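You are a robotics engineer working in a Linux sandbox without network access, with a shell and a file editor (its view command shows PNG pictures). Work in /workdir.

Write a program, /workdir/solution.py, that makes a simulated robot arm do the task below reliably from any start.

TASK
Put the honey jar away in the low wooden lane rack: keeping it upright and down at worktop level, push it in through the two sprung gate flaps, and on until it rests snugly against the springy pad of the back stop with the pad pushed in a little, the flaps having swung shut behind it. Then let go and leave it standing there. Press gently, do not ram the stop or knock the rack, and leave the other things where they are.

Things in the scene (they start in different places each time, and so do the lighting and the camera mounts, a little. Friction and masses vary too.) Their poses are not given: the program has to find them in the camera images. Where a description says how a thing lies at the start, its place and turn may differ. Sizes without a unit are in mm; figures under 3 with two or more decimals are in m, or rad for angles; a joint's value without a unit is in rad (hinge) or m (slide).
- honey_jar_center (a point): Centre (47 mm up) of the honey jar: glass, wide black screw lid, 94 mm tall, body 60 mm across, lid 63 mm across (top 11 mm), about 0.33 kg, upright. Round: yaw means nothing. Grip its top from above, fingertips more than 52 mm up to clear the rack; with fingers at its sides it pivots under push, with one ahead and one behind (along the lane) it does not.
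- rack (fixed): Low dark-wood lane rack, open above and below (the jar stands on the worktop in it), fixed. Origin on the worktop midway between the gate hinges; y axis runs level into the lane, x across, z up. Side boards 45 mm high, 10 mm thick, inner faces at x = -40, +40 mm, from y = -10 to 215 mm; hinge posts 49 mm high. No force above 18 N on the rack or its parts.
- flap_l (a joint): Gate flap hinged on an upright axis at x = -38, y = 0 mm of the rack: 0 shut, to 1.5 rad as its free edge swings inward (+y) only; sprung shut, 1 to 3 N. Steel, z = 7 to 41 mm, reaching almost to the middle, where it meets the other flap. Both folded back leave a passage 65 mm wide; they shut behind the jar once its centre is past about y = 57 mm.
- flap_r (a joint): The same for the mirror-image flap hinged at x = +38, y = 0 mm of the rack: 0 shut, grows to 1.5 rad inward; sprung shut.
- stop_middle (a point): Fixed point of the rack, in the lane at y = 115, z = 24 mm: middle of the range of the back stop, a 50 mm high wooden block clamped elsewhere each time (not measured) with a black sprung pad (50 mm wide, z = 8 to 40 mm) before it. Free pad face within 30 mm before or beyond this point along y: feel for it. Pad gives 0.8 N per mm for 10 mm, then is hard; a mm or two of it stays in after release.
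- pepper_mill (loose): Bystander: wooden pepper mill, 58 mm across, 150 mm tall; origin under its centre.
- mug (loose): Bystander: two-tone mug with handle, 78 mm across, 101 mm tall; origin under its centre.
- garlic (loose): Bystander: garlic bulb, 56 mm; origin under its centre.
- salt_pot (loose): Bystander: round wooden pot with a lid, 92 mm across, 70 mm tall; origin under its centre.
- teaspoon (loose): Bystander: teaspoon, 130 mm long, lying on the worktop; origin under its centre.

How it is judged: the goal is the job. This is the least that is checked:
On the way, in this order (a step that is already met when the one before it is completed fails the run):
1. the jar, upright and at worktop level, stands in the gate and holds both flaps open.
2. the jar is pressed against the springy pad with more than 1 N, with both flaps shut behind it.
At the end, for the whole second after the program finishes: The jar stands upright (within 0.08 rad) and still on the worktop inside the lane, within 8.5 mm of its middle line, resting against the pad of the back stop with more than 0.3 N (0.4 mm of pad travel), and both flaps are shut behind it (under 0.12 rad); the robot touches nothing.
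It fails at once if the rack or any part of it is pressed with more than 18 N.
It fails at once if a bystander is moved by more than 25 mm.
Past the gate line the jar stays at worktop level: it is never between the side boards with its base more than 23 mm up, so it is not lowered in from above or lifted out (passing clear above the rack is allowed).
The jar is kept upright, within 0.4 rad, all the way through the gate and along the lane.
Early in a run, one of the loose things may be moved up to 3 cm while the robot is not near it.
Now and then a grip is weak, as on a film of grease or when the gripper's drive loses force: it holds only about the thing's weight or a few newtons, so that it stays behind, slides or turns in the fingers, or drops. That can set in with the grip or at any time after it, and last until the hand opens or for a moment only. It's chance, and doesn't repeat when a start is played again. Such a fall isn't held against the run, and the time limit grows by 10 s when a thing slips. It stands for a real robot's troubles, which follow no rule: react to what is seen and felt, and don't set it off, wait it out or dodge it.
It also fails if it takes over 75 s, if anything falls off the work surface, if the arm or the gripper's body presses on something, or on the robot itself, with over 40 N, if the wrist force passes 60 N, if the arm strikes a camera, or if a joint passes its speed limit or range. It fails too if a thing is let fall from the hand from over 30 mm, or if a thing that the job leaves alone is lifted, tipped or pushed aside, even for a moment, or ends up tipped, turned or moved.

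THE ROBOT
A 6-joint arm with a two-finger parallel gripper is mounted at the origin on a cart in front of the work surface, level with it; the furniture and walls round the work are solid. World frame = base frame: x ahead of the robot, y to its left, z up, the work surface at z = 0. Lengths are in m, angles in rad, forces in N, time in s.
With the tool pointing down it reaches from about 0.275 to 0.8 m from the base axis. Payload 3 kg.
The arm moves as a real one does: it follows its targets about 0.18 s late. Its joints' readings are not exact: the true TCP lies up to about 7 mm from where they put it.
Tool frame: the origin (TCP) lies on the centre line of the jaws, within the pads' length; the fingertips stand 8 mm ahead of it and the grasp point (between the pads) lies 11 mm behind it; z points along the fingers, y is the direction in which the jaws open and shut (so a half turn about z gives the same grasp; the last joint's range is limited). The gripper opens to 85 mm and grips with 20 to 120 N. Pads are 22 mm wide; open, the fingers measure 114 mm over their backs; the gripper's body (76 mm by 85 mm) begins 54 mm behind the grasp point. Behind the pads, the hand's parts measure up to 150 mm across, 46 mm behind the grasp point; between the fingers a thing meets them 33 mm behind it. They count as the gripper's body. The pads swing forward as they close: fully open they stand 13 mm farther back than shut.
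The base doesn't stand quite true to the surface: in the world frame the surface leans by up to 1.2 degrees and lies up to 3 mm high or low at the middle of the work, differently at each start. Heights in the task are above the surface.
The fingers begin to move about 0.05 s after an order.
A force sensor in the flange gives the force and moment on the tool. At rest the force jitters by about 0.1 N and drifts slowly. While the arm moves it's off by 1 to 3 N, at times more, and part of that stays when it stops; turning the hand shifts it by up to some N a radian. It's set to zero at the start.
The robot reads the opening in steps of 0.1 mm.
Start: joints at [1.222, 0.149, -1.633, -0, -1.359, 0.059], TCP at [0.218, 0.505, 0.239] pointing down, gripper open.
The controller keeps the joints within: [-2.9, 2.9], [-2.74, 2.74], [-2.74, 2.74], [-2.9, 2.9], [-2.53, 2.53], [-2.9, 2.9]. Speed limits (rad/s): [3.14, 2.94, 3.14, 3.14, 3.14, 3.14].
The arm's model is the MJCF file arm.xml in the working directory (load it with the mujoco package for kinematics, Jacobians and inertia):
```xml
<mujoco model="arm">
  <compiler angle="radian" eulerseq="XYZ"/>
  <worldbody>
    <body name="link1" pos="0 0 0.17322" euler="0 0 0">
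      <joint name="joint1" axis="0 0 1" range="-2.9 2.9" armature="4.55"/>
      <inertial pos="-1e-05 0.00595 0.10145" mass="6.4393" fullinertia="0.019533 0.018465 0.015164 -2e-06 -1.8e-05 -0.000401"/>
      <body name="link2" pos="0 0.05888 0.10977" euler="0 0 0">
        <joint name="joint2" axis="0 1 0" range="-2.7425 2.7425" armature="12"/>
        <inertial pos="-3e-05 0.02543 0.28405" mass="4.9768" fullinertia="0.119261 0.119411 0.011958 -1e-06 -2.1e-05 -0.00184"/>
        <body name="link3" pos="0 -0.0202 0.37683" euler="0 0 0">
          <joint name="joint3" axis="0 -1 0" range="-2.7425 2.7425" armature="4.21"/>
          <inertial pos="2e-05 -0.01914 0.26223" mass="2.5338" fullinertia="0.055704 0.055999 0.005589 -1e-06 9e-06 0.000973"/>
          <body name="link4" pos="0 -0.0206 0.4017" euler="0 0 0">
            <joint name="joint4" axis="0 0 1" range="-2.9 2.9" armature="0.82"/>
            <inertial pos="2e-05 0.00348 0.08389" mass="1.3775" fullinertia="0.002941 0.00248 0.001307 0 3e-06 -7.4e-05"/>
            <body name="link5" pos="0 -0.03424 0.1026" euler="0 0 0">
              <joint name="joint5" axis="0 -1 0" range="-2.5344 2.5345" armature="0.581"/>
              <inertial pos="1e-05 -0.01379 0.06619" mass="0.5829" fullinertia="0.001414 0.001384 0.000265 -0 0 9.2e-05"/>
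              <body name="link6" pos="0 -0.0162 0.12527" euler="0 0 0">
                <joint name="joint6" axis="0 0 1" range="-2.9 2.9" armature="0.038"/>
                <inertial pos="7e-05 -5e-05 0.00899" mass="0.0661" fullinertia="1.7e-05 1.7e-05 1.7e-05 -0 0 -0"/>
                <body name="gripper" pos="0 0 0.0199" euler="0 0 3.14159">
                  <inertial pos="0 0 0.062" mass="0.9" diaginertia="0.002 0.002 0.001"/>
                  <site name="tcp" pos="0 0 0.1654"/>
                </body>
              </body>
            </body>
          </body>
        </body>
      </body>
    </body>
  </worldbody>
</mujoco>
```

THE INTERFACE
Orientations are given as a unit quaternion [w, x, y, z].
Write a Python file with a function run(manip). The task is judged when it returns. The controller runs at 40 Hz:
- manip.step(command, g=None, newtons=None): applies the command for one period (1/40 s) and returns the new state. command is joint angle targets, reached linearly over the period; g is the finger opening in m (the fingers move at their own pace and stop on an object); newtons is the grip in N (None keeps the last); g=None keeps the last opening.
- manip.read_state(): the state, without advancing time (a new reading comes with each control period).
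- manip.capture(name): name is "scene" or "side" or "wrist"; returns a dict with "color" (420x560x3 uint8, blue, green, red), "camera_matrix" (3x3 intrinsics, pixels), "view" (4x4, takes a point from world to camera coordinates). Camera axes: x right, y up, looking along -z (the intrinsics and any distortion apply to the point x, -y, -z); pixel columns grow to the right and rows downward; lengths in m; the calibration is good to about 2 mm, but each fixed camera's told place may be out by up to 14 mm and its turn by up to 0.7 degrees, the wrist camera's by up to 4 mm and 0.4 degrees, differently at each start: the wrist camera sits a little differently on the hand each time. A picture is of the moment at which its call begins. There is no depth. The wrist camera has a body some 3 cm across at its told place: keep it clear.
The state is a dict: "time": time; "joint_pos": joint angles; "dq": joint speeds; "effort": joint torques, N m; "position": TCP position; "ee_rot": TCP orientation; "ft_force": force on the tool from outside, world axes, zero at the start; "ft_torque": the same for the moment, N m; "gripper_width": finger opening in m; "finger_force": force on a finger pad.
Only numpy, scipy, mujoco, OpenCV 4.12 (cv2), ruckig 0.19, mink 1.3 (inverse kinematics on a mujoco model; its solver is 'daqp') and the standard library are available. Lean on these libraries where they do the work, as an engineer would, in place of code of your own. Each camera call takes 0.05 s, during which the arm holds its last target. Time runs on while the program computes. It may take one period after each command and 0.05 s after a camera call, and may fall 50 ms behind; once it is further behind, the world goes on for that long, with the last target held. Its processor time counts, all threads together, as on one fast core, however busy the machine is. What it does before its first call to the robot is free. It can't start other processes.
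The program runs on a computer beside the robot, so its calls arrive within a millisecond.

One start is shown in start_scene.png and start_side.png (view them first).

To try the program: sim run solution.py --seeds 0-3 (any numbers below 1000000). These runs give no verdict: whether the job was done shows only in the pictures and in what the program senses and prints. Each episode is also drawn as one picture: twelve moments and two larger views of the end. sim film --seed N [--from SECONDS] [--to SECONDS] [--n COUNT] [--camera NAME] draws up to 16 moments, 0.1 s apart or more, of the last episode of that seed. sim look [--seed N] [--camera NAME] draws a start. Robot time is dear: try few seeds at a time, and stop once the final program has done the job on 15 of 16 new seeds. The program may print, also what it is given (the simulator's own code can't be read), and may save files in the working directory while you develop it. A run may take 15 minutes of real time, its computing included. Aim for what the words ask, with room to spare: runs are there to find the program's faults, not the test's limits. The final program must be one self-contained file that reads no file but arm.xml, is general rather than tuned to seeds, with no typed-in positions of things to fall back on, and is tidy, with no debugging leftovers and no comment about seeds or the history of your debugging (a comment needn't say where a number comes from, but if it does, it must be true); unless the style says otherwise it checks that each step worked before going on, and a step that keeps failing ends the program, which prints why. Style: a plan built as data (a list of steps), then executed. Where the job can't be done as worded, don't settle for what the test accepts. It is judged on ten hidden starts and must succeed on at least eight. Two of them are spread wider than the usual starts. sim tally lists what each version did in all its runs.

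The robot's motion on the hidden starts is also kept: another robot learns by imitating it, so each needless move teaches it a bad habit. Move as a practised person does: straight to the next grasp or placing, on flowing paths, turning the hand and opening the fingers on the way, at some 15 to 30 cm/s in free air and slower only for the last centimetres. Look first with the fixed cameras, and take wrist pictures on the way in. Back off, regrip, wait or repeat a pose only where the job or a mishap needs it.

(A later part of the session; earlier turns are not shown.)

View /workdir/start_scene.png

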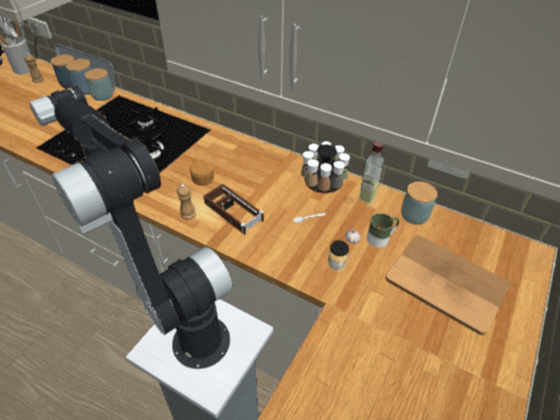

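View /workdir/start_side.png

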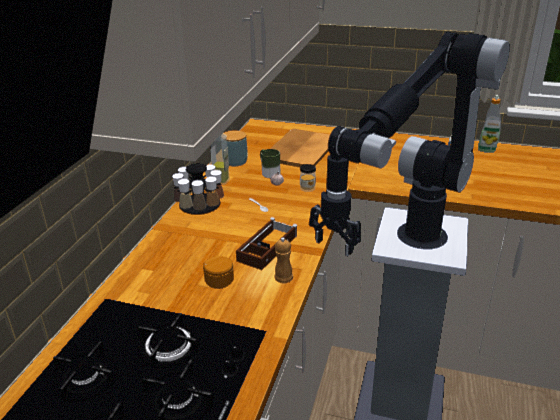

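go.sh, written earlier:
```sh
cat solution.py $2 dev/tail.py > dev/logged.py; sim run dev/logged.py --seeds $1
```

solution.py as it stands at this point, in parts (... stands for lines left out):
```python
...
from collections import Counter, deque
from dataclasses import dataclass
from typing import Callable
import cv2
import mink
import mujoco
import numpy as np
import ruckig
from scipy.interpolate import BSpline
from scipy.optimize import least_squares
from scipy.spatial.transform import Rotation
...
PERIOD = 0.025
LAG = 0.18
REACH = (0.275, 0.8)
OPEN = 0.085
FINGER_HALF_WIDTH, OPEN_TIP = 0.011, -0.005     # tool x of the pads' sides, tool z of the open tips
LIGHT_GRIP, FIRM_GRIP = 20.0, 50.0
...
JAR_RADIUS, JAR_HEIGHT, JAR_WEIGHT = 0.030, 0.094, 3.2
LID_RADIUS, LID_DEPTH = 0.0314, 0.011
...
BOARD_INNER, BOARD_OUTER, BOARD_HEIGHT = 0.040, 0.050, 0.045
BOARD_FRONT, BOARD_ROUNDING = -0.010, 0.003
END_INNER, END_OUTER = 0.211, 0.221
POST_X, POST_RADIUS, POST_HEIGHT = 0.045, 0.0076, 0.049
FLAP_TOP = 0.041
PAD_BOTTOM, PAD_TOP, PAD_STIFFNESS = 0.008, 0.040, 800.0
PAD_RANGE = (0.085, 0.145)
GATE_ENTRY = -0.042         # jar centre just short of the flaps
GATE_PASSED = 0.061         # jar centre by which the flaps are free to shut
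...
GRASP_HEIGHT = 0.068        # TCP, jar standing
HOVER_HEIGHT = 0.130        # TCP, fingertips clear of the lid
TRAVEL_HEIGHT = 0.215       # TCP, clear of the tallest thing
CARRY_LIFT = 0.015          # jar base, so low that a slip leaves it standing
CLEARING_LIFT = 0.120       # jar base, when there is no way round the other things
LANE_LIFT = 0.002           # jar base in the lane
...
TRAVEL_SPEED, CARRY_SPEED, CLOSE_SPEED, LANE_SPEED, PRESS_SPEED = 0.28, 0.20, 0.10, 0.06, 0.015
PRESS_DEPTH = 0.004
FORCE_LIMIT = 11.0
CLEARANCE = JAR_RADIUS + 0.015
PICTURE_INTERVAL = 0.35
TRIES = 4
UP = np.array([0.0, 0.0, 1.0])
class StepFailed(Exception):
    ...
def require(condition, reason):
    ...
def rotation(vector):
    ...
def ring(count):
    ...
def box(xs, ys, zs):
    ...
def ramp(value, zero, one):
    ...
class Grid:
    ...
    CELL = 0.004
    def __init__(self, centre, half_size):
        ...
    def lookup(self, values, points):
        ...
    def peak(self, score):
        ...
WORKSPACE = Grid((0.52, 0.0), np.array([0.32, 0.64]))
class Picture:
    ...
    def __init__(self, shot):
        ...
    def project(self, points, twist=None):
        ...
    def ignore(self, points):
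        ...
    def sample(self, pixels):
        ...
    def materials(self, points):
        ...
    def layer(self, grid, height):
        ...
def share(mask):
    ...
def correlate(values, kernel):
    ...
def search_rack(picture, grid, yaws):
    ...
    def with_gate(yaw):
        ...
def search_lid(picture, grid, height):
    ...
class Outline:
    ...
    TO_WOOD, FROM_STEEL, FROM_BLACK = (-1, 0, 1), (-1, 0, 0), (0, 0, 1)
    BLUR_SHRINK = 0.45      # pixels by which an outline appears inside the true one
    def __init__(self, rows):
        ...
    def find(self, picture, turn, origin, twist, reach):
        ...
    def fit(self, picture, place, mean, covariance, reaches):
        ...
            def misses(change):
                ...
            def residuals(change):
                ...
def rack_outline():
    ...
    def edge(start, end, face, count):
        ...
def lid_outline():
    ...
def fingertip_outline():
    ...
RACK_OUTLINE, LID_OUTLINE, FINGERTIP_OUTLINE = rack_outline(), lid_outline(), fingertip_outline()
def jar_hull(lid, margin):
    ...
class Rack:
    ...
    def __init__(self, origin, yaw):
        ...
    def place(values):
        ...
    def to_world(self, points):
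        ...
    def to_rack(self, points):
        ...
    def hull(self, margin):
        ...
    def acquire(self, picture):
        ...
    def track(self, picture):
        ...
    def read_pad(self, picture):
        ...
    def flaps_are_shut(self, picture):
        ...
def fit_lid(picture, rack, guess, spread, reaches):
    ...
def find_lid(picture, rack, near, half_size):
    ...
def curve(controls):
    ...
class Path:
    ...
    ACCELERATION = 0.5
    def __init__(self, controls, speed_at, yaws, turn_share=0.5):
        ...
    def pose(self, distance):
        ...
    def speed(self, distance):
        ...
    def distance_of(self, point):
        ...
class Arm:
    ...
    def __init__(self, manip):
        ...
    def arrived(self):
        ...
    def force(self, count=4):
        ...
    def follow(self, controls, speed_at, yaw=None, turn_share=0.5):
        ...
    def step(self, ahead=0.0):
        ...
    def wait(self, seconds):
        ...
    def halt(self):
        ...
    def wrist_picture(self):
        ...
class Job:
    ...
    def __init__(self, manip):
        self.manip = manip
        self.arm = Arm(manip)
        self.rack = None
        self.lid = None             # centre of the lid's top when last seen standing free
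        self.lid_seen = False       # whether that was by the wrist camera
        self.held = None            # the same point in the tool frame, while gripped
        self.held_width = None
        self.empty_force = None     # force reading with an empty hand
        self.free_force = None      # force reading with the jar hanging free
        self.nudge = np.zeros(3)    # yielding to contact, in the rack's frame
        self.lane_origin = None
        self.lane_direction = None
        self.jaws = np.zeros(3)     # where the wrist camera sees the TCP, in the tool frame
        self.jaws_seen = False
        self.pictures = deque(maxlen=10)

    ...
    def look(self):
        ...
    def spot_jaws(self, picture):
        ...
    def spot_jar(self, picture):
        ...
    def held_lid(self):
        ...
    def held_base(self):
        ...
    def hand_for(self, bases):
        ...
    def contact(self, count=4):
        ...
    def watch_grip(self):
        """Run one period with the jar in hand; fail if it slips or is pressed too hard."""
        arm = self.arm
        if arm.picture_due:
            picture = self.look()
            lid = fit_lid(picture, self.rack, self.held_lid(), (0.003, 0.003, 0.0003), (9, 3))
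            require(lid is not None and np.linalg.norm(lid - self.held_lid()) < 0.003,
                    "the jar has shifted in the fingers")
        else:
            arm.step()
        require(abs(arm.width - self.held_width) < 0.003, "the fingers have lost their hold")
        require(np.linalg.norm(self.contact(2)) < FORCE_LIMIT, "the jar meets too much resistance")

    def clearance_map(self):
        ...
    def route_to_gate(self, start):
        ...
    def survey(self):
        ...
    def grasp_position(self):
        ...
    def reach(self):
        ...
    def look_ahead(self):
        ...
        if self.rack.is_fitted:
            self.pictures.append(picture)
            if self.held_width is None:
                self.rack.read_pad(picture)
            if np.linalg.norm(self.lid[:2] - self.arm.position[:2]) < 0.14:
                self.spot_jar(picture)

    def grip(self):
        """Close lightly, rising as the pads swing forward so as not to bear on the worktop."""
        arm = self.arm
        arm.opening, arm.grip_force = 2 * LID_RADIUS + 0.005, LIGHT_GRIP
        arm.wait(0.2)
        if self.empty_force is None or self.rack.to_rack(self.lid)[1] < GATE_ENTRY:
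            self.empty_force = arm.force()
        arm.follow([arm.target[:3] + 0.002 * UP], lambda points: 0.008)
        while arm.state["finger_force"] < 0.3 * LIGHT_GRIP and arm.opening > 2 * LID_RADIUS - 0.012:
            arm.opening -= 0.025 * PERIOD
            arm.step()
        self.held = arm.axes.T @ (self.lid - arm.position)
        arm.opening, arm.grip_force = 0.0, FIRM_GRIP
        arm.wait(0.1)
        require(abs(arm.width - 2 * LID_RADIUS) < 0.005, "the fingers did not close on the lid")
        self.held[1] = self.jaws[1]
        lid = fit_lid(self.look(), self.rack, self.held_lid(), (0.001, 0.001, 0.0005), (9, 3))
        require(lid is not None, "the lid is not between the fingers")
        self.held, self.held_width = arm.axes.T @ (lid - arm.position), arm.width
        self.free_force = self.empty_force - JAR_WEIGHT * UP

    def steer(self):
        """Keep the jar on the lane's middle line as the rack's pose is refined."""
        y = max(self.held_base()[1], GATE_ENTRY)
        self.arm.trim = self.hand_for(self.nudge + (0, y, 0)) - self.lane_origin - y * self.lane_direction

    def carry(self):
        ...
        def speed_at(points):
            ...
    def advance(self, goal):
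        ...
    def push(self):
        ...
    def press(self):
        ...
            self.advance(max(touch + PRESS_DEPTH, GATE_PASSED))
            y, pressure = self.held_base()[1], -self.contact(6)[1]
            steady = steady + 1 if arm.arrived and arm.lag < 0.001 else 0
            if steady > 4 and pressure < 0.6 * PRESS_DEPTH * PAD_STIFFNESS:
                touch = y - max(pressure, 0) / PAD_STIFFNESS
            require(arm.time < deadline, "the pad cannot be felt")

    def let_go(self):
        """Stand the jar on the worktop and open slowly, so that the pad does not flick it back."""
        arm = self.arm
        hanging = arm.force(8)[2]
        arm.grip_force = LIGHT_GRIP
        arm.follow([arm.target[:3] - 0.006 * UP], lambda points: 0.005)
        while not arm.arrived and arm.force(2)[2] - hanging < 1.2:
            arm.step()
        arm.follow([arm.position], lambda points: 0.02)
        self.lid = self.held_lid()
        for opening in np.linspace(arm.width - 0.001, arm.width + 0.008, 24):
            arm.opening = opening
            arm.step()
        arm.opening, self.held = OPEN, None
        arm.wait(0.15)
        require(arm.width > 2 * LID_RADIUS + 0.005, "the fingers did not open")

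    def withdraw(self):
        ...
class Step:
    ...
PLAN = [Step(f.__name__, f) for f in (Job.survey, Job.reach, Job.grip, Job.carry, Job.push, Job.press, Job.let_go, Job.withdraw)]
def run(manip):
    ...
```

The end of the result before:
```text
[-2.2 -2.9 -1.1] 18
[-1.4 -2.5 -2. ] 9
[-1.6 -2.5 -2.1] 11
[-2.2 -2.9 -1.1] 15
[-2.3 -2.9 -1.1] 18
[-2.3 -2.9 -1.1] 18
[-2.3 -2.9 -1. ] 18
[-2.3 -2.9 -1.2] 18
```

```bash
cd /workdir; sh dev/go.sh 1; python dev/show.py 91041 3.7 30 2
```

View /workdir/pics/z.png

```text
seed 1: ran (6.14 s, 0.09 s of it while the program computed)
  peaks (forces smoothed over 0.04 s; joint_speed as a share of its limit): {'wrist_N': 27.12, 'joint_speed': 0.23}
  printed:
    carry the jar meets too much resistance
    data/run_91041.pkl survey@0.00 reach@0.14 grip@3.84 carry@4.47
seed 1 drawn, picture: /workdir/pics/film_5_1.png
1 run
3.72 reach   [ 491.2 -112.2   84.3] w85.0 ff0 err [ 0.9 -0.2 17.7] [-4.2 -0.5  0.1]
3.77 reach   [ 491.0 -112.2   78.9] w85.0 ff0 err [ 0.6 -0.2 14.4] [-4.2  0.1 -0.4]
3.82 reach   [ 490.8 -112.2   73.8] w85.0 ff0 err [ 0.4 -0.1  9.9] [-3.6 -0.4 -0.4]
3.87 grip    [ 490.5 -112.1   69.6] w85.0 ff0 err [ 0.1 -0.1  5.7] [-4.6 -0.5 -0.6]
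3.92 grip    [ 490.2 -112.1   66.7] w82.7 ff0 err [-0.2 -0.0  2.8] [-4.8 -0.2 -0.7]
3.97 grip    [ 490.0 -112.0   65.1] w76.1 ff0 err [-0.3 -0.0  1.2] [-4.3 -0.4 -0.5]
4.02 grip    [ 490.1 -112.0   64.5] w69.4 ff0 err [-0.3 -0.0  0.6] [-4.5 -0.5 -0.1]
4.07 grip    [ 490.3 -112.1   64.3] w67.9 ff0 err [-0.1 -0.1  0.4] [-4.1 -0.2  0.3]
4.12 grip    [ 490.5 -112.1   64.3] w67.3 ff0 err [ 0.1 -0.1  0.0] [-4.4 -0.4  0.3]
4.17 grip    [ 490.6 -112.1   64.3] w66.0 ff0 err [ 0.2 -0.1 -0.4] [-4.6 -0.4 -0.0]
4.22 grip    [ 490.6 -112.1   64.3] w64.8 ff0 err [ 0.2 -0.1 -0.8] [-4.5 -0.6  0.2]
4.27 grip    [ 490.6 -112.1   64.3] w63.5 ff0 err [ 0.2 -0.1 -1.2] [-4.6  0.5  1.1]
4.32 grip    [ 490.6 -112.1   64.4] w62.6 ff20 err [ 0.3 -0.1 -1.4] [-6.9  0.7 12.9]
4.37 grip    [ 490.7 -112.2   64.6] w62.0 ff49 err [ 0.4 -0.1 -1.3] [-8.2  1.1 28.6]
4.42 grip    [ 490.7 -112.2   64.6] w62.0 ff49 err [ 0.4 -0.2 -1.3] [-7.9  1.2 27.5]
4.52 carry   [ 490.6 -112.1   64.3] w61.8 ff56 [ -15.8 -173.6   -1.8] c [0.1 0.8 6.9] n [0.0 0.0]
4.57 carry   [ 490.6 -112.1   64.3] w62.5 ff22 [ -15.9 -173.6   -1.8] c [-0.1  0.2 -1.0] n [0.0 0.0]
4.62 carry   [ 490.6 -112.1   64.3] w62.7 ff15 [ -15.8 -173.6   -1.8] c [ 0.8 -0.0  2.1] n [0.0 0.0]
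4.67 carry   [ 490.6 -112.1   64.3] w62.7 ff13 [ -15.8 -173.6   -1.8] c [ 0.2 -0.2  2.3] n [0.0 0.0]
4.72 carry   [ 490.6 -112.1   64.3] w62.7 ff13 [ -15.8 -173.6   -1.8] c [ 0.1 -0.2  2.1] n [0.0 0.0]
4.77 carry   [ 490.6 -112.1   64.3] w62.7 ff13 [ -15.8 -173.6   -1.8] c [ 0.3 -0.3  2.1] n [0.0 0.0]
4.82 carry   [ 490.5 -112.1   64.3] w62.7 ff13 [ -15.8 -173.6   -1.8] c [ 0.5 -0.2  2.3] n [0.0 0.0]
pic 4.42 [471.6  63.6  -1.4 171.8  -5.2  20.3  -3.8  -0.2  -7.4] lid [ 487.6 -109.7   91.0] held [ -2.6  -2.9 -27.1] [105.0]
```

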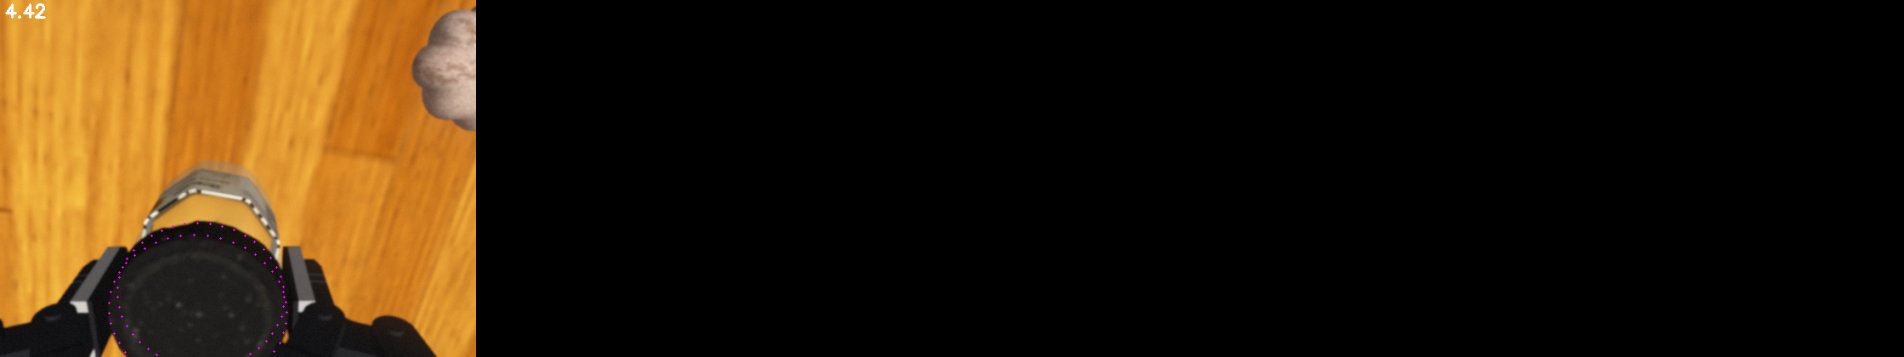

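```bash
cd /workdir; python - <<'E'
s=open("solution.py").read()
def rep(a,b,n=1):
    global s
    assert s.count(a)>=1,a
    s=s.replace(a,b)
a=s.index("    def grip(self)");b=s.index("    def steer")
s=s[:a]+'''    def grip(self):
        """Close lightly at first: the pads swing forward and bear on the standing jar."""
        arm = self.arm
        arm.opening, arm.grip_force = 2 * LID_RADIUS + 0.003, LIGHT_GRIP
        arm.wait(0.2)
        if self.empty_force is None or self.rack.to_rack(self.lid)[1] < GATE_ENTRY:
            self.empty_force = arm.force()
        while arm.state["finger_force"] < 0.3 * LIGHT_GRIP and arm.opening > 2 * LID_RADIUS - 0.012:
            arm.opening -= 0.03 * PERIOD
            arm.step()
        arm.opening = 0.0
        require(abs(arm.width - 2 * LID_RADIUS) < 0.005, "the fingers did not close on the lid")
        self.held = arm.axes.T @ (self.lid - arm.position)
        self.held[1] = self.jaws[1]
        lid = fit_lid(self.look(), self.rack, self.held_lid(), (0.001, 0.001, 0.0005), (9, 3))
        require(lid is not None, "the lid is not between the fingers")
        self.held, self.held_width = arm.axes.T @ (lid - arm.position), arm.width
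        self.free_force = self.empty_force - JAR_WEIGHT * UP
        self.gripped_at = arm.time

'''+s[b:]
rep("        self.held_width = None\n","        self.held_width = None\n        self.gripped_at = None\n")
rep('''        require(np.linalg.norm(self.contact(2)) < FORCE_LIMIT, "the jar meets too much resistance")
''','''        since_grip = arm.time - self.gripped_at
        if since_grip > 0.35:
            arm.grip_force = FIRM_GRIP
        if since_grip > 0.5:
            require(arm.state["finger_force"] > 0.5 * FIRM_GRIP, "the grip has gone weak")
        across, along, up = self.contact(2)
        require(np.hypot(across, along) < FORCE_LIMIT and up < 2.5 * FORCE_LIMIT, "the jar meets too much resistance")
''')
a=s.index("    def let_go");
s=s[:a]+'''    def stand_jar(self, gap):
        """Lower the jar, thought to hang `gap` above the worktop, until its weight is taken."""
        arm = self.arm
        hanging, floor = arm.force(8)[2], arm.position[2] - gap
        arm.grip_force = LIGHT_GRIP
        arm.follow([(*arm.target[:2], floor - 0.004)],
                   lambda points: np.interp(points[:, 2] - floor, (0.002, 0.03), (0.008, CLOSE_SPEED)))
        while not arm.arrived and arm.force(2)[2] - hanging < 0.6 * JAR_WEIGHT:
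            arm.step()
        arm.follow([arm.position], lambda points: CLOSE_SPEED)

    def open_fingers(self):
        """Open slowly at first, so that a sprung pad or flap does not flick the jar."""
        arm = self.arm
        for opening in np.linspace(arm.width, min(arm.width + 0.008, OPEN), 20):
            arm.opening = opening
            arm.step()
        arm.opening, self.held = OPEN, None
        arm.wait(0.15)
        require(arm.width > 2 * LID_RADIUS + 0.005, "the fingers did not open")

    def let_go(self):
        self.stand_jar(max(self.held_base()[2], 0))
        self.lid = self.held_lid()
        self.open_fingers()

    def rise(self):
        arm = self.arm
        arm.follow([(*arm.target[:2], max(arm.target[2], TRAVEL_HEIGHT - 0.03))], lambda points: CARRY_SPEED)
        while not arm.arrived:
            arm.step()

    def withdraw(self):
        """Rise clear and see that the jar stands at the pad behind the shut flaps."""
        self.rise()
        picture = self.look()
        require(self.spot_jar(picture), "the jar is not standing in the lane")
        x, y, _ = self.rack.to_rack(self.lid)
        depth = y + JAR_RADIUS - self.rack.pad
        require(abs(x) < 0.007, "the jar is off the middle line")
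        require(depth > -0.001, "the jar is not against the pad")
        require(self.rack.flaps_are_shut(picture), "the flaps have not shut")
        print(f"The jar is put away, {1e3 * abs(x):.1f} mm off the middle line, the pad in by {1e3 * depth:.1f} mm.")

    # Recovery

    def free_hand(self):
        """Stop, stand the jar down if it still hangs in the fingers, and open them."""
        arm = self.arm
        arm.halt()
        if self.held is not None:
            x, y, gap = self.held_base()
            self.lid = self.rack.to_world((x, y, JAR_HEIGHT))
            if self.empty_force[2] - arm.force(8)[2] > 0.5 * JAR_WEIGHT:
                lid = fit_lid(self.look(), self.rack, self.held_lid(), (0.001, 0.001, 0.008), (24, 9, 3))
                slid = 0.01 if lid is None else max(self.held_lid()[2] - lid[2], 0)
                self.stand_jar(max(gap - slid, 0))
        if arm.opening < OPEN:
            self.open_fingers()

    def find_jar_again(self):
        """See whether the jar stands between the open fingers; if not, look from above."""
        arm = self.arm
        if not self.rack.is_fitted:
            self.rack = None
        elif self.lid_seen and arm.position[2] < HOVER_HEIGHT - 0.02 and self.spot_jar(self.look()):
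            across, along, _ = abs(arm.axes.T @ (self.grasp_position() - arm.position))
            if across < 0.02 and along < 0.012:
                return
        self.rise()
        self.lid_seen = False
        if self.rack is None or not self.spot_jar(self.look()):
            self.survey()


@dataclass(frozen=True)
class Step:
    """One step of the plan; `act` raises StepFailed if it does not work."""

    name: str
    act: Callable[[Job], None]
    recovery: tuple = (Job.free_hand, Job.find_jar_again)
    resume_at: str = "reach"


PLAN = [
    Step("survey", Job.survey, recovery=(), resume_at="survey"),
    Step("reach", Job.reach),
    Step("grip", Job.grip),
    Step("carry", Job.carry),
    Step("push", Job.push),
    Step("press", Job.press),
    Step("let go", Job.let_go),
    Step("withdraw", Job.withdraw),
]


def run(manip):
    job, failures = Job(manip), Counter()
    names = [step.name for step in PLAN]
    index = 0
    while index < len(PLAN):
        step = PLAN[index]
        try:
            step.act(job)
            index += 1
        except StepFailed as failure:
            failures[step.name] += 1
            print(f"Step '{step.name}' failed at {job.arm.time:.1f} s: {failure}.")
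            try:
                for action in step.recovery:
                    action(job)
                require(failures[step.name] < TRIES, f"step '{step.name}' has failed {TRIES} times")
            except StepFailed as reason:
                print(f"Giving up: {reason}.")
                return
            index = names.index(step.resume_at)
'''
open("solution.py","w").write(s)
E
sh dev/go.sh 1; python dev/show.py 91041 3.9 30 2
```

View /workdir/pics/z.png

```text
seed 1: ran (12.0 s, 0.07 s of it while the program computed)
  peaks (forces smoothed over 0.04 s; joint_speed as a share of its limit): {'wrist_N': 14.77, 'joint_speed': 0.23}
  printed:
    The jar is put away, 0.6 mm off the middle line, the pad in by -0.7 mm.
    data/run_91041.pkl survey@0.00 reach@0.12 grip@3.83 carry@4.28 push@5.80 press@7.42 let go@8.68 withdraw@9.75
seed 1 drawn, picture: /workdir/pics/film_6_1.png
1 run
3.90 grip    [ 490.1 -111.9   66.1] w82.7 ff0 err [-0.2  0.1  2.4] [-4.9 -0.4 -0.3]
3.95 grip    [ 490.0 -111.9   64.8] w76.1 ff0 err [-0.3  0.2  1.0] [-4.5 -0.7 -0.4]
4.00 grip    [ 490.1 -111.9   64.3] w69.3 ff0 err [-0.2  0.1  0.5] [-4.4 -0.4  0.2]
4.05 grip    [ 490.4 -112.0   64.2] w65.9 ff0 err [0.1 0.1 0.5] [-4.5 -0.3  0.3]
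4.10 grip    [ 490.5 -112.0   64.2] w65.2 ff0 err [0.2 0.1 0.5] [-4.6 -0.4 -0.0]
4.15 grip    [ 490.6 -112.0   64.2] w63.7 ff0 err [0.3 0.1 0.5] [-4.3 -0.5  0.2]
4.20 grip    [ 490.7 -112.0   64.3] w62.6 ff20 err [0.4 0.1 0.6] [-5.8 -0.2 11.7]
4.30 carry   [ 490.7 -112.0   64.3] w62.6 ff20 [ -15.6 -173.6   -1.0] c [-1.6  1.1 15.2] n [0.0 0.0]
4.35 carry   [ 490.7 -112.0   64.3] w62.6 ff20 [ -15.6 -173.6   -1.1] c [-1.7  1.0 15.6] n [0.0 0.0]
4.40 carry   [ 490.7 -112.0   64.3] w62.6 ff20 [ -15.6 -173.6   -1.0] c [-1.5  1.1 15.6] n [0.0 0.0]
4.45 carry   [ 490.7 -112.0   64.3] w62.6 ff20 [ -15.6 -173.6   -1.0] c [-1.6  0.9 15.7] n [0.0 0.0]
4.50 carry   [ 490.6 -112.0   64.3] w62.6 ff20 [ -15.6 -173.6   -1.1] c [-1.6  1.0 15.7] n [0.0 0.0]
4.55 carry   [ 489.9 -111.9   64.6] w62.5 ff23 [ -15.7 -173.5   -1.0] c [ 3.6 -0.8  7.9] n [0.0 0.0]
4.60 carry   [ 488.2 -111.6   66.0] w61.7 ff56 [ -16.9 -173.1   -0.2] c [ 1.8 -0.6  0.0] n [0.0 0.0]
4.70 carry   [ 487.0 -107.9   71.5] w61.7 ff56 [ -18.9 -170.6    4.6] c [-0.4 -2.0 -1.2] n [0.0 0.0]
4.75 carry   [ 488.5 -103.4   74.5] w61.7 ff56 [ -17.5 -167.1    7.7] c [-0.2 -1.8 -0.3] n [0.0 0.0]
4.80 carry   [490.6 -96.6  77.2] w61.7 ff56 [ -14.8 -161.9   10.5] c [-0.2 -1.9 -0.4] n [0.0 0.0]
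4.85 carry   [492.9 -88.1  79.5] w61.7 ff56 [ -11.4 -154.5   13.1] c [ 0.2 -0.5 -0.9] n [0.0 0.0]
4.90 carry   [494.2 -78.7  80.7] w61.7 ff56 [  -8.1 -145.9   15.0] c [ 1.1 -0.8  0.4] n [0.0 0.0]
4.95 carry   [494.6 -68.8  80.9] w61.7 ff56 [  -5.7 -136.5   15.7] c [ 0.1 -0.4 -1.0] n [0.0 0.0]
5.05 carry   [493.7 -48.9  79.8] w61.7 ff56 [  -3.9 -126.7   15.6] c [-0.1 -0.9  0.4] n [0.0 0.0]
5.10 carry   [492.6 -40.1  78.8] w61.7 ff56 [  -1.8 -107.2   14.2] c [-0.1  1.1 -0.8] n [0.0 0.0]
5.15 carry   [491.4 -32.4  77.7] w61.7 ff56 [ -1.5 -99.0  13.1] c [ 0.8 -0.6 -0.0] n [0.0 0.0]
5.20 carry   [490.5 -25.1  76.3] w61.7 ff56 [ -1.3 -91.5  11.9] c [-0.3 -0.8 -0.3] n [0.0 0.0]
5.25 carry   [490.0 -18.4  74.8] w61.7 ff56 [ -0.7 -84.5  10.4] c [ 0.7  0.7 -0.4] n [0.0 0.0]
5.30 carry   [489.2 -12.5  73.2] w61.7 ff56 [ -0.2 -78.1   8.9] c [ 0.8 -0.5 -0.9] n [0.0 0.0]
5.35 carry   [488.2  -7.5  71.9] w61.7 ff56 [ -0.2 -72.6   7.4] c [-0.5 -0.1 -0.3] n [0.0 0.0]
5.45 carry   [486.7   1.1  69.8] w61.7 ff56 [ -0.3 -63.4   5.2] c [ 0.1 -0.3 -1.4] n [0.0 0.0]
5.50 carry   [486.2   4.5  69.1] w61.7 ff56 [ -0.2 -59.6   4.3] c [ 0.1 -0.2 -0.8] n [0.0 0.0]
5.55 carry   [485.7   7.5  68.5] w61.7 ff56 [ -0.1 -56.5   3.7] c [ 0.7 -0.5 -0.2] n [0.0 0.0]
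5.60 carry   [485.3  10.4  68.0] w61.7 ff56 [ -0.1 -53.5   3.1] c [ 0.7 -0.5 -0.6] n [0.0 0.0]
5.65 carry   [484.8  13.3  67.7] w61.7 ff56 [ -0.0 -50.6   2.7] c [-0.2 -0.1 -0.7] n [0.0 0.0]
5.70 carry   [484.3  16.2  67.4] w61.7 ff56 [ -0.0 -47.6   2.4] c [ 0.5 -0.2 -0.7] n [0.0 0.0]
5.80 carry   [483.3  22.3  67.2] w61.7 ff56 [  1.2 -45.3   2.5] c [ 0.1 -0.3 -0.9] n [0.0 0.0]
5.85 push    [482.8  25.2  67.2] w61.7 ff56 [  1.2 -39.1   2.4] c [ 0.1 -0.2 -0.7] n [0.0 0.0]
5.90 push    [482.3  28.1  67.2] w61.7 ff56 [  1.2 -36.2   2.3] c [ 0.0 -0.5 -0.7] n [0.0 0.0]
5.95 push    [481.6  31.2  67.1] w61.7 ff56 [  1.2 -33.1   2.3] c [-0.1 -0.3 -1.3] n [0.0 0.0]
6.00 push    [480.8  34.2  67.0] w61.7 ff56 [  0.9 -30.0   2.2] c [-0.6 -1.7 -0.8] n [0.0 0.0]
6.05 push    [479.9  37.3  67.0] w61.7 ff56 [  0.6 -26.9   2.1] c [ 0.5 -2.1 -0.7] n [0.0 0.0]
6.10 push    [479.2  40.3  67.0] w61.7 ff56 [  0.3 -23.8   2.0] c [ 0.6 -2.8  0.0] n [0.0 0.0]
6.20 push    [477.9  46.4  67.0] w61.7 ff56 [  0.0 -17.5   2.3] c [-0.2 -3.1 -0.5] n [0.0 0.0]
6.25 push    [477.3  49.1  66.9] w61.7 ff56 [ -0.1 -14.6   2.3] c [-0.8 -3.0 -0.3] n [0.0 0.0]
6.30 push    [476.8  52.0  66.9] w61.7 ff56 [ -0.1 -11.7   2.2] c [ 0.2 -4.7 -0.5] n [0.0 0.0]
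6.35 push    [476.6  55.0  66.9] w61.7 ff56 [ 0.1 -8.8  2.2] c [ 0.7 -4.7 -1.1] n [0.0 0.0]
6.40 push    [476.3  58.1  66.9] w61.7 ff56 [ 0.3 -5.8  2.2] c [ 0.8 -3.8 -0.8] n [0.0 0.0]
6.45 push    [475.7  61.1  66.9] w61.7 ff56 [ 0.4 -2.7  2.2] c [ 1.9 -3.2 -0.3] n [0.0 0.0]
6.55 push    [474.4  67.2  66.7] w61.7 ff56 [0.3 0.4 2.1] c [ 1.8 -3.6 -1.1] n [0.0 0.0]
6.60 push    [473.7  70.1  66.6] w61.7 ff56 [0.1 6.6 1.9] c [-1.1 -3.0 -0.2] n [0.0 0.0]
6.65 push    [473.2  73.0  66.6] w61.7 ff56 [-0.0  9.5  1.8] c [-0.3 -3.1 -0.7] n [0.0 0.0]
6.70 push    [472.7  75.9  66.6] w61.7 ff56 [-0.0 12.5  1.8] c [-0.8 -5.2 -0.6] n [0.0 0.0]
6.75 push    [472.2  78.9  66.6] w61.7 ff56 [-0.0 15.5  1.8] c [-0.9 -3.4 -0.3] n [0.0 0.0]
6.80 push    [471.7  82.0  66.6] w61.7 ff56 [ 0.0 18.6  1.9] c [-0.7 -2.1 -0.9] n [0.0 0.0]
6.85 push    [471.2  84.9  66.7] w61.7 ff56 [ 0.0 21.6  1.9] c [-0.2 -1.9 -1.2] n [0.0 0.0]
6.95 push    [470.1  91.0  66.7] w61.7 ff56 [-0.1 28.0  2.0] c [ 0.1 -1.2 -0.8] n [0.0 0.0]
7.00 push    [469.5  93.8  66.7] w61.7 ff56 [-0.2 31.0  1.9] c [-0.1 -1.3 -0.7] n [0.0 0.0]
7.05 push    [469.0  96.6  66.7] w61.7 ff56 [-0.2 33.8  2.0] c [ 0.1 -2.3 -0.5] n [0.0 0.0]
7.10 push    [468.4  99.5  66.7] w61.7 ff56 [-0.3 36.7  1.9] c [ 0.1 -1.6 -0.0] n [0.0 0.0]
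7.15 push    [467.7 102.4  66.7] w61.7 ff56 [-0.5 39.6  1.9] c [-0.0 -0.5 -0.1] n [0.0 0.0]
7.20 push    [467.1 105.3  66.7] w61.7 ff56 [-0.6 42.6  1.9] c [ 0.2 -1.7 -0.9] n [0.0 0.0]
7.30 push    [465.7 111.3  66.7] w61.7 ff56 [-0.8 45.8  1.8] c [ 0.4 -0.2 -1.0] n [0.0 0.0]
7.35 push    [465.0 114.2  66.7] w61.7 ff56 [-1.1 51.9  1.8] c [-0.1  0.6 -0.5] n [0.0 0.0]
7.40 push    [464.4 116.9  66.7] w61.7 ff56 [-1.3 54.8  1.8] c [-0.1  2.1 -0.5] n [0.0 0.0]
7.45 press   [463.7 119.7  66.7] w61.7 ff56 [-1.5 57.6  1.8] c [ 2.8  0.5 -0.5] n [0.0 0.0]
7.50 press   [463.4 122.6  67.0] w61.7 ff56 [-1.5 60.5  2.0] c [-0.1 -0.5  0.0] n [0.0 0.0]
7.55 press   [463.4 125.6  67.6] w61.7 ff56 [-1.2 63.4  2.5] c [-0.3 -0.7 -1.0] n [0.0 0.0]
7.60 press   [463.5 128.4  67.9] w61.7 ff56 [-0.6 66.3  2.9] c [-0.2 -0.3 -0.5] n [0.0 0.0]
7.70 press   [463.5 131.4  67.6] w61.7 ff56 [ 0.0 70.4  3.0] c [ 0.4 -0.5 -0.6] n [0.0 0.0]
7.75 press   [463.4 131.9  67.3] w61.7 ff56 [ 0.1 71.1  2.8] c [ 0.6 -0.4 -0.5] n [0.0 0.0]
7.80 press   [463.3 132.2  67.0] w61.7 ff56 [ 0.1 71.4  2.5] c [ 0.4 -0.6 -0.3] n [0.0 0.0]
7.85 press   [463.3 132.6  66.9] w61.7 ff56 [ 0.2 71.8  2.3] c [ 0.3 -0.1 -0.1] n [0.0 0.0]
7.90 press   [463.2 133.1  66.8] w61.7 ff56 [ 0.2 72.2  2.1] c [ 0.4 -0.5 -0.7] n [0.0 0.0]
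7.95 press   [463.2 133.7  66.7] w61.7 ff56 [ 0.2 72.8  2.0] c [ 0.0 -0.8 -0.4] n [0.0 0.0]
8.05 press   [463.0 135.2  66.7] w61.7 ff56 [ 0.3 73.7  2.3] c [ 0.6 -1.3 -0.2] n [0.0 0.0]
8.10 press   [462.9 135.9  66.7] w61.7 ff56 [ 0.4 75.1  2.3] c [-0.1 -1.9  0.1] n [0.0 0.0]
8.15 press   [462.8 136.5  66.7] w61.7 ff56 [ 0.4 75.8  2.3] c [ 0.5 -2.8  0.3] n [0.0 0.0]
8.20 press   [462.7 137.2  66.7] w61.7 ff56 [ 0.4 76.5  2.3] c [ 0.3 -3.0  1.1] n [0.0 0.0]
8.25 press   [462.6 137.8  66.6] w61.7 ff56 [ 0.4 77.1  2.2] c [ 0.0 -3.5  1.5] n [0.0 0.0]
8.30 press   [462.5 138.2  66.6] w61.7 ff56 [ 0.4 77.7  2.2] c [-0.2 -3.8  1.5] n [0.0 0.0]
8.35 press   [462.5 138.5  66.6] w61.7 ff56 [ 0.4 78.0  2.2] c [ 0.2 -4.0  1.8] n [0.0 0.0]
8.45 press   [462.4 138.7  66.6] w61.7 ff56 [ 0.5 78.3  2.4] c [ 0.1 -4.3  2.1] n [0.0 0.0]
8.50 press   [462.4 138.7  66.6] w61.7 ff56 [ 0.4 78.5  2.3] c [ 0.4 -4.4  2.0] n [0.0 0.0]
8.55 press   [462.1 138.7  66.5] w61.7 ff56 [ 0.3 78.5  2.3] c [ 0.5 -4.2  1.6] n [0.0 0.0]
8.60 press   [462.1 138.6  66.5] w61.7 ff56 [ 0.1 78.5  2.3] c [ 0.6 -4.4  1.6] n [0.0 0.0]
8.65 press   [462.1 138.6  66.5] w61.7 ff56 [ 0.1 78.5  2.3] c [ 0.9 -4.5  1.8] n [0.0 0.0]
8.70 let go  [462.1 138.6  66.4] w61.7 ff56 [ 0.1 78.5  2.2] c [ 0.6 -4.2  1.8] n [0.0 0.0]
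8.75 let go  [462.0 138.6  66.4] w61.7 ff56 [ 0.1 78.5  2.2] c [ 0.8 -4.2  1.7] n [0.0 0.0]
8.80 let go  [462.1 138.6  66.4] w61.7 ff56 [ 0.1 78.5  2.2] c [ 0.6 -4.3  1.7] n [0.0 0.0]
8.85 let go  [462.0 138.6  66.3] w61.7 ff56 [ 0.1 78.5  2.2] c [ 0.6 -4.4  2.0] n [0.0 0.0]
8.90 let go  [461.9 138.6  66.2] w61.7 ff56 [ 0.0 78.5  2.0] c [ 0.6 -4.3  2.0] n [0.0 0.0]
8.95 let go  [461.8 138.5  65.9] w61.7 ff56 [-0.0 78.5  1.8] c [ 0.4 -4.1  1.7] n [0.0 0.0]
9.00 let go  [461.7 138.5  65.6] w61.7 ff56 [-0.1 78.4  1.6] c [ 0.5 -4.1  1.6] n [0.0 0.0]
9.05 let go  [461.6 138.4  65.3] w61.7 ff56 [-0.3 78.4  1.2] c [ 1.0 -4.2  1.5] n [0.0 0.0]
9.10 let go  [461.5 138.4  65.0] w61.7 ff56 [-0.3 78.4  0.9] c [ 0.9 -4.2  1.9] n [0.0 0.0]
9.15 let go  [461.8 138.5  64.9] w61.7 ff57 [-0.2 78.4  0.8] c [ 2.3 -4.7 10.8] n [0.0 0.0]
9.20 let go  [461.8 138.5  64.9] w61.7 ff57 [-0.1 78.4  0.7] c [-2.2 -6.2 18.8] n [0.0 0.0]
9.25 let go  [461.8 138.5  64.7] w62.9 ff9 [-0.1 78.4  0.6] c [ 0.6 -4.4  4.1] n [0.0 0.0]
9.30 let go  [462.0 138.6  64.8] w63.7 ff1 [ 0.1 78.5  0.6] c [ 1.0 -2.7  4.4] n [0.0 0.0]
9.35 let go  [462.0 138.6  64.8] w64.6 ff1 [ 0.2 78.5  0.6] c [ 0.4 -2.6  4.0] n [0.0 0.0]
9.40 let go  [462.0 138.6  64.8] w65.4 ff1 [ 0.2 78.5  0.6] c [ 0.1 -3.0  3.6] n [0.0 0.0]
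9.45 let go  [462.0 138.7  64.8] w66.3 ff1 [ 0.2 78.5  0.6] c [ 0.1 -2.1  3.0] n [0.0 0.0]
9.50 let go  [462.0 138.7  64.8] w67.1 ff1 [ 0.2 78.5  0.6] c [ 0.3 -1.7  2.9] n [0.0 0.0]
9.55 let go  [462.0 138.7  64.8] w68.0 ff1 [ 0.2 78.5  0.6] c [ 0.2 -1.4  2.2] n [0.0 0.0]
9.60 let go  [462.0 138.7  64.8] w68.8 ff1 [ 0.2 78.5  0.6] c [ 0.3 -1.3  2.4] n [0.0 0.0]
9.65 let go  [462.0 138.7  64.8] w69.6 ff1 err [ 0.5  0.3 -0.3] [-4.0 -1.9 -1.0]
9.70 let go  [462.0 138.7  64.8] w75.5 ff0 err [ 0.5  0.3 -0.3] [-4.4 -0.7  0.2]
9.75 let go  [462.0 138.7  64.8] w81.9 ff0 err [ 0.5  0.3 -0.3] [-4.3 -0.7  0.3]
9.80 withdra [462.0 138.7  64.8] w84.9 ff0 err [ 0.5  0.3 -0.5] [-4.6 -0.7  0.3]
9.85 withdra [462.0 138.7  64.8] w85.0 ff0 err [ 0.5  0.3 -2.2] [-4.6 -0.6  0.3]
9.90 withdra [462.0 138.7  64.8] w85.0 ff0 err [ 0.5  0.3 -5.9] [-4.4 -0.8  0.2]
9.95 withdra [462.1 138.7  64.9] w85.0 ff0 err [  0.5   0.3 -11.4] [-4.7 -0.8 -0.4]
10.00 withdra [462.5 138.9  65.9] w85.0 ff0 err [  1.0   0.5 -18.1] [-3.8 -0.3 -0.9]
10.05 withdra [462.2 138.7  68.4] w85.0 ff0 err [  0.6   0.3 -25.0] [-2.8 -0.0 -0.1]
10.10 withdra [460.1 137.9  72.4] w85.0 ff0 err [ -1.5  -0.5 -31.0] [-3.1 -0.4 -1.0]
10.15 withdra [457.9 137.2  78.4] w85.0 ff0 err [ -3.6  -1.3 -35.0] [-4.5 -0.9 -0.1]
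10.20 withdra [457.6 137.0  86.6] w85.0 ff0 err [ -4.0  -1.4 -36.8] [-4.4 -0.4  0.2]
10.25 withdra [458.2 137.2  96.1] w85.0 ff0 err [ -3.3  -1.2 -37.3] [-3.9 -0.6  0.3]
10.30 withdra [458.8 137.5 106.0] w85.0 ff0 err [ -2.7  -0.9 -37.4] [-2.6 -1.5 -0.3]
10.35 withdra [459.1 137.6 116.0] w85.0 ff0 err [ -2.4  -0.8 -37.4] [-3.7 -1.1  0.1]
10.40 withdra [459.3 137.7 126.0] w85.0 ff0 err [ -2.2  -0.7 -37.1] [-3.8 -0.6 -0.8]
10.45 withdra [459.4 137.7 135.9] w85.0 ff0 err [ -2.2  -0.7 -35.5] [-4.3 -0.4  1.0]
10.50 withdra [459.5 137.7 145.7] w85.0 ff0 err [ -2.1  -0.7 -32.0] [-3.5 -0.7 -0.7]
10.55 withdra [459.6 137.8 155.1] w85.0 ff0 err [ -1.9  -0.6 -26.9] [-4.3 -1.5 -0.6]
10.60 withdra [459.8 137.8 163.6] w85.0 ff0 err [ -1.8  -0.6 -20.8] [-3.0 -0.5 -0.2]
10.65 withdra [460.0 137.9 170.6] w85.0 ff0 err [ -1.6  -0.5 -14.4] [-4.1 -0.7 -0.2]
pic 4.22 [471.4  63.8  -1.6 171.5  -2.9  20.0  -3.5  -0.2  -7.2] lid [ 487.6 -109.7   91.0] held [ -2.7  -2.9 -27.2] [104.5]
pic 4.60 [471.4  63.8  -1.6 171.5  -2.9  20.0  -3.5  -0.2  -7.2] lid [ 487.6 -109.7   91.0] held [ -2.7  -2.9 -27.2] [104.5]
pic 4.97 [471.4  63.8  -1.6 171.5  -2.9  20.0  -3.5  -0.2  -7.2] lid [ 487.6 -109.7   91.0] held [ -2.7  -2.9 -27.2] [104.5]
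pic 5.35 [471.4  63.8  -1.6 171.5  -2.9  20.0  -3.5  -0.2  -7.2] lid [ 487.6 -109.7   91.0] held [ -2.7  -2.9 -27.2] [104.5]
pic 5.72 [469.8  64.3  -1.8 172.4  -2.5  23.1  -0.9   0.4  -6.1] lid [ 487.6 -109.7   91.0] held [ -2.7  -2.9 -27.2] [104.5]
pic 6.10 [469.8  64.3  -2.0 172.3  -2.5  23.4  -0.8   0.4  -6.1] lid [ 487.6 -109.7   91.0] held [ -2.7  -2.9 -27.2] [104.5]
pic 6.47 [469.8  64.3  -2.0 172.3  -2.5  23.4  -0.8   0.4  -6.1] lid [ 487.6 -109.7   91.0] held [ -2.7  -2.9 -27.2] [104.5]
pic 6.85 [469.9  64.1  -2.1 172.1  -2.6  23.4  -0.8   0.3  -6.4] lid [ 487.6 -109.7   91.0] held [ -2.7  -2.9 -27.2] [104.5]
pic 7.22 [470.0  63.9  -2.0 172.1  -2.5  23.2  -0.8   0.4  -6.4] lid [ 487.6 -109.7   91.0] held [ -2.7  -2.9 -27.2] [104.5]
pic 7.60 [470.0  63.7  -2.2 172.1  -2.6  23.4  -0.8   0.3  -6.5] lid [ 487.6 -109.7   91.0] held [ -2.7  -2.9 -27.2] [104.5]
pic 7.97 [470.0  63.5  -2.4 172.2  -2.8  23.4  -0.7   0.0  -6.6] lid [ 487.6 -109.7   91.0] held [ -2.7  -2.9 -27.2] [104.5]
pic 8.38 [470.0  63.4  -2.6 172.3  -2.9  23.4  -0.7  -0.2  -6.6] lid [ 487.6 -109.7   91.0] held [ -2.7  -2.9 -27.2] [104.5]
pic 10.65 [470.0  63.4  -2.6 172.3  -2.9  23.4  -0.7  -0.2  -6.6] lid [458.5 140.8  92.3] held None [104.5]
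```

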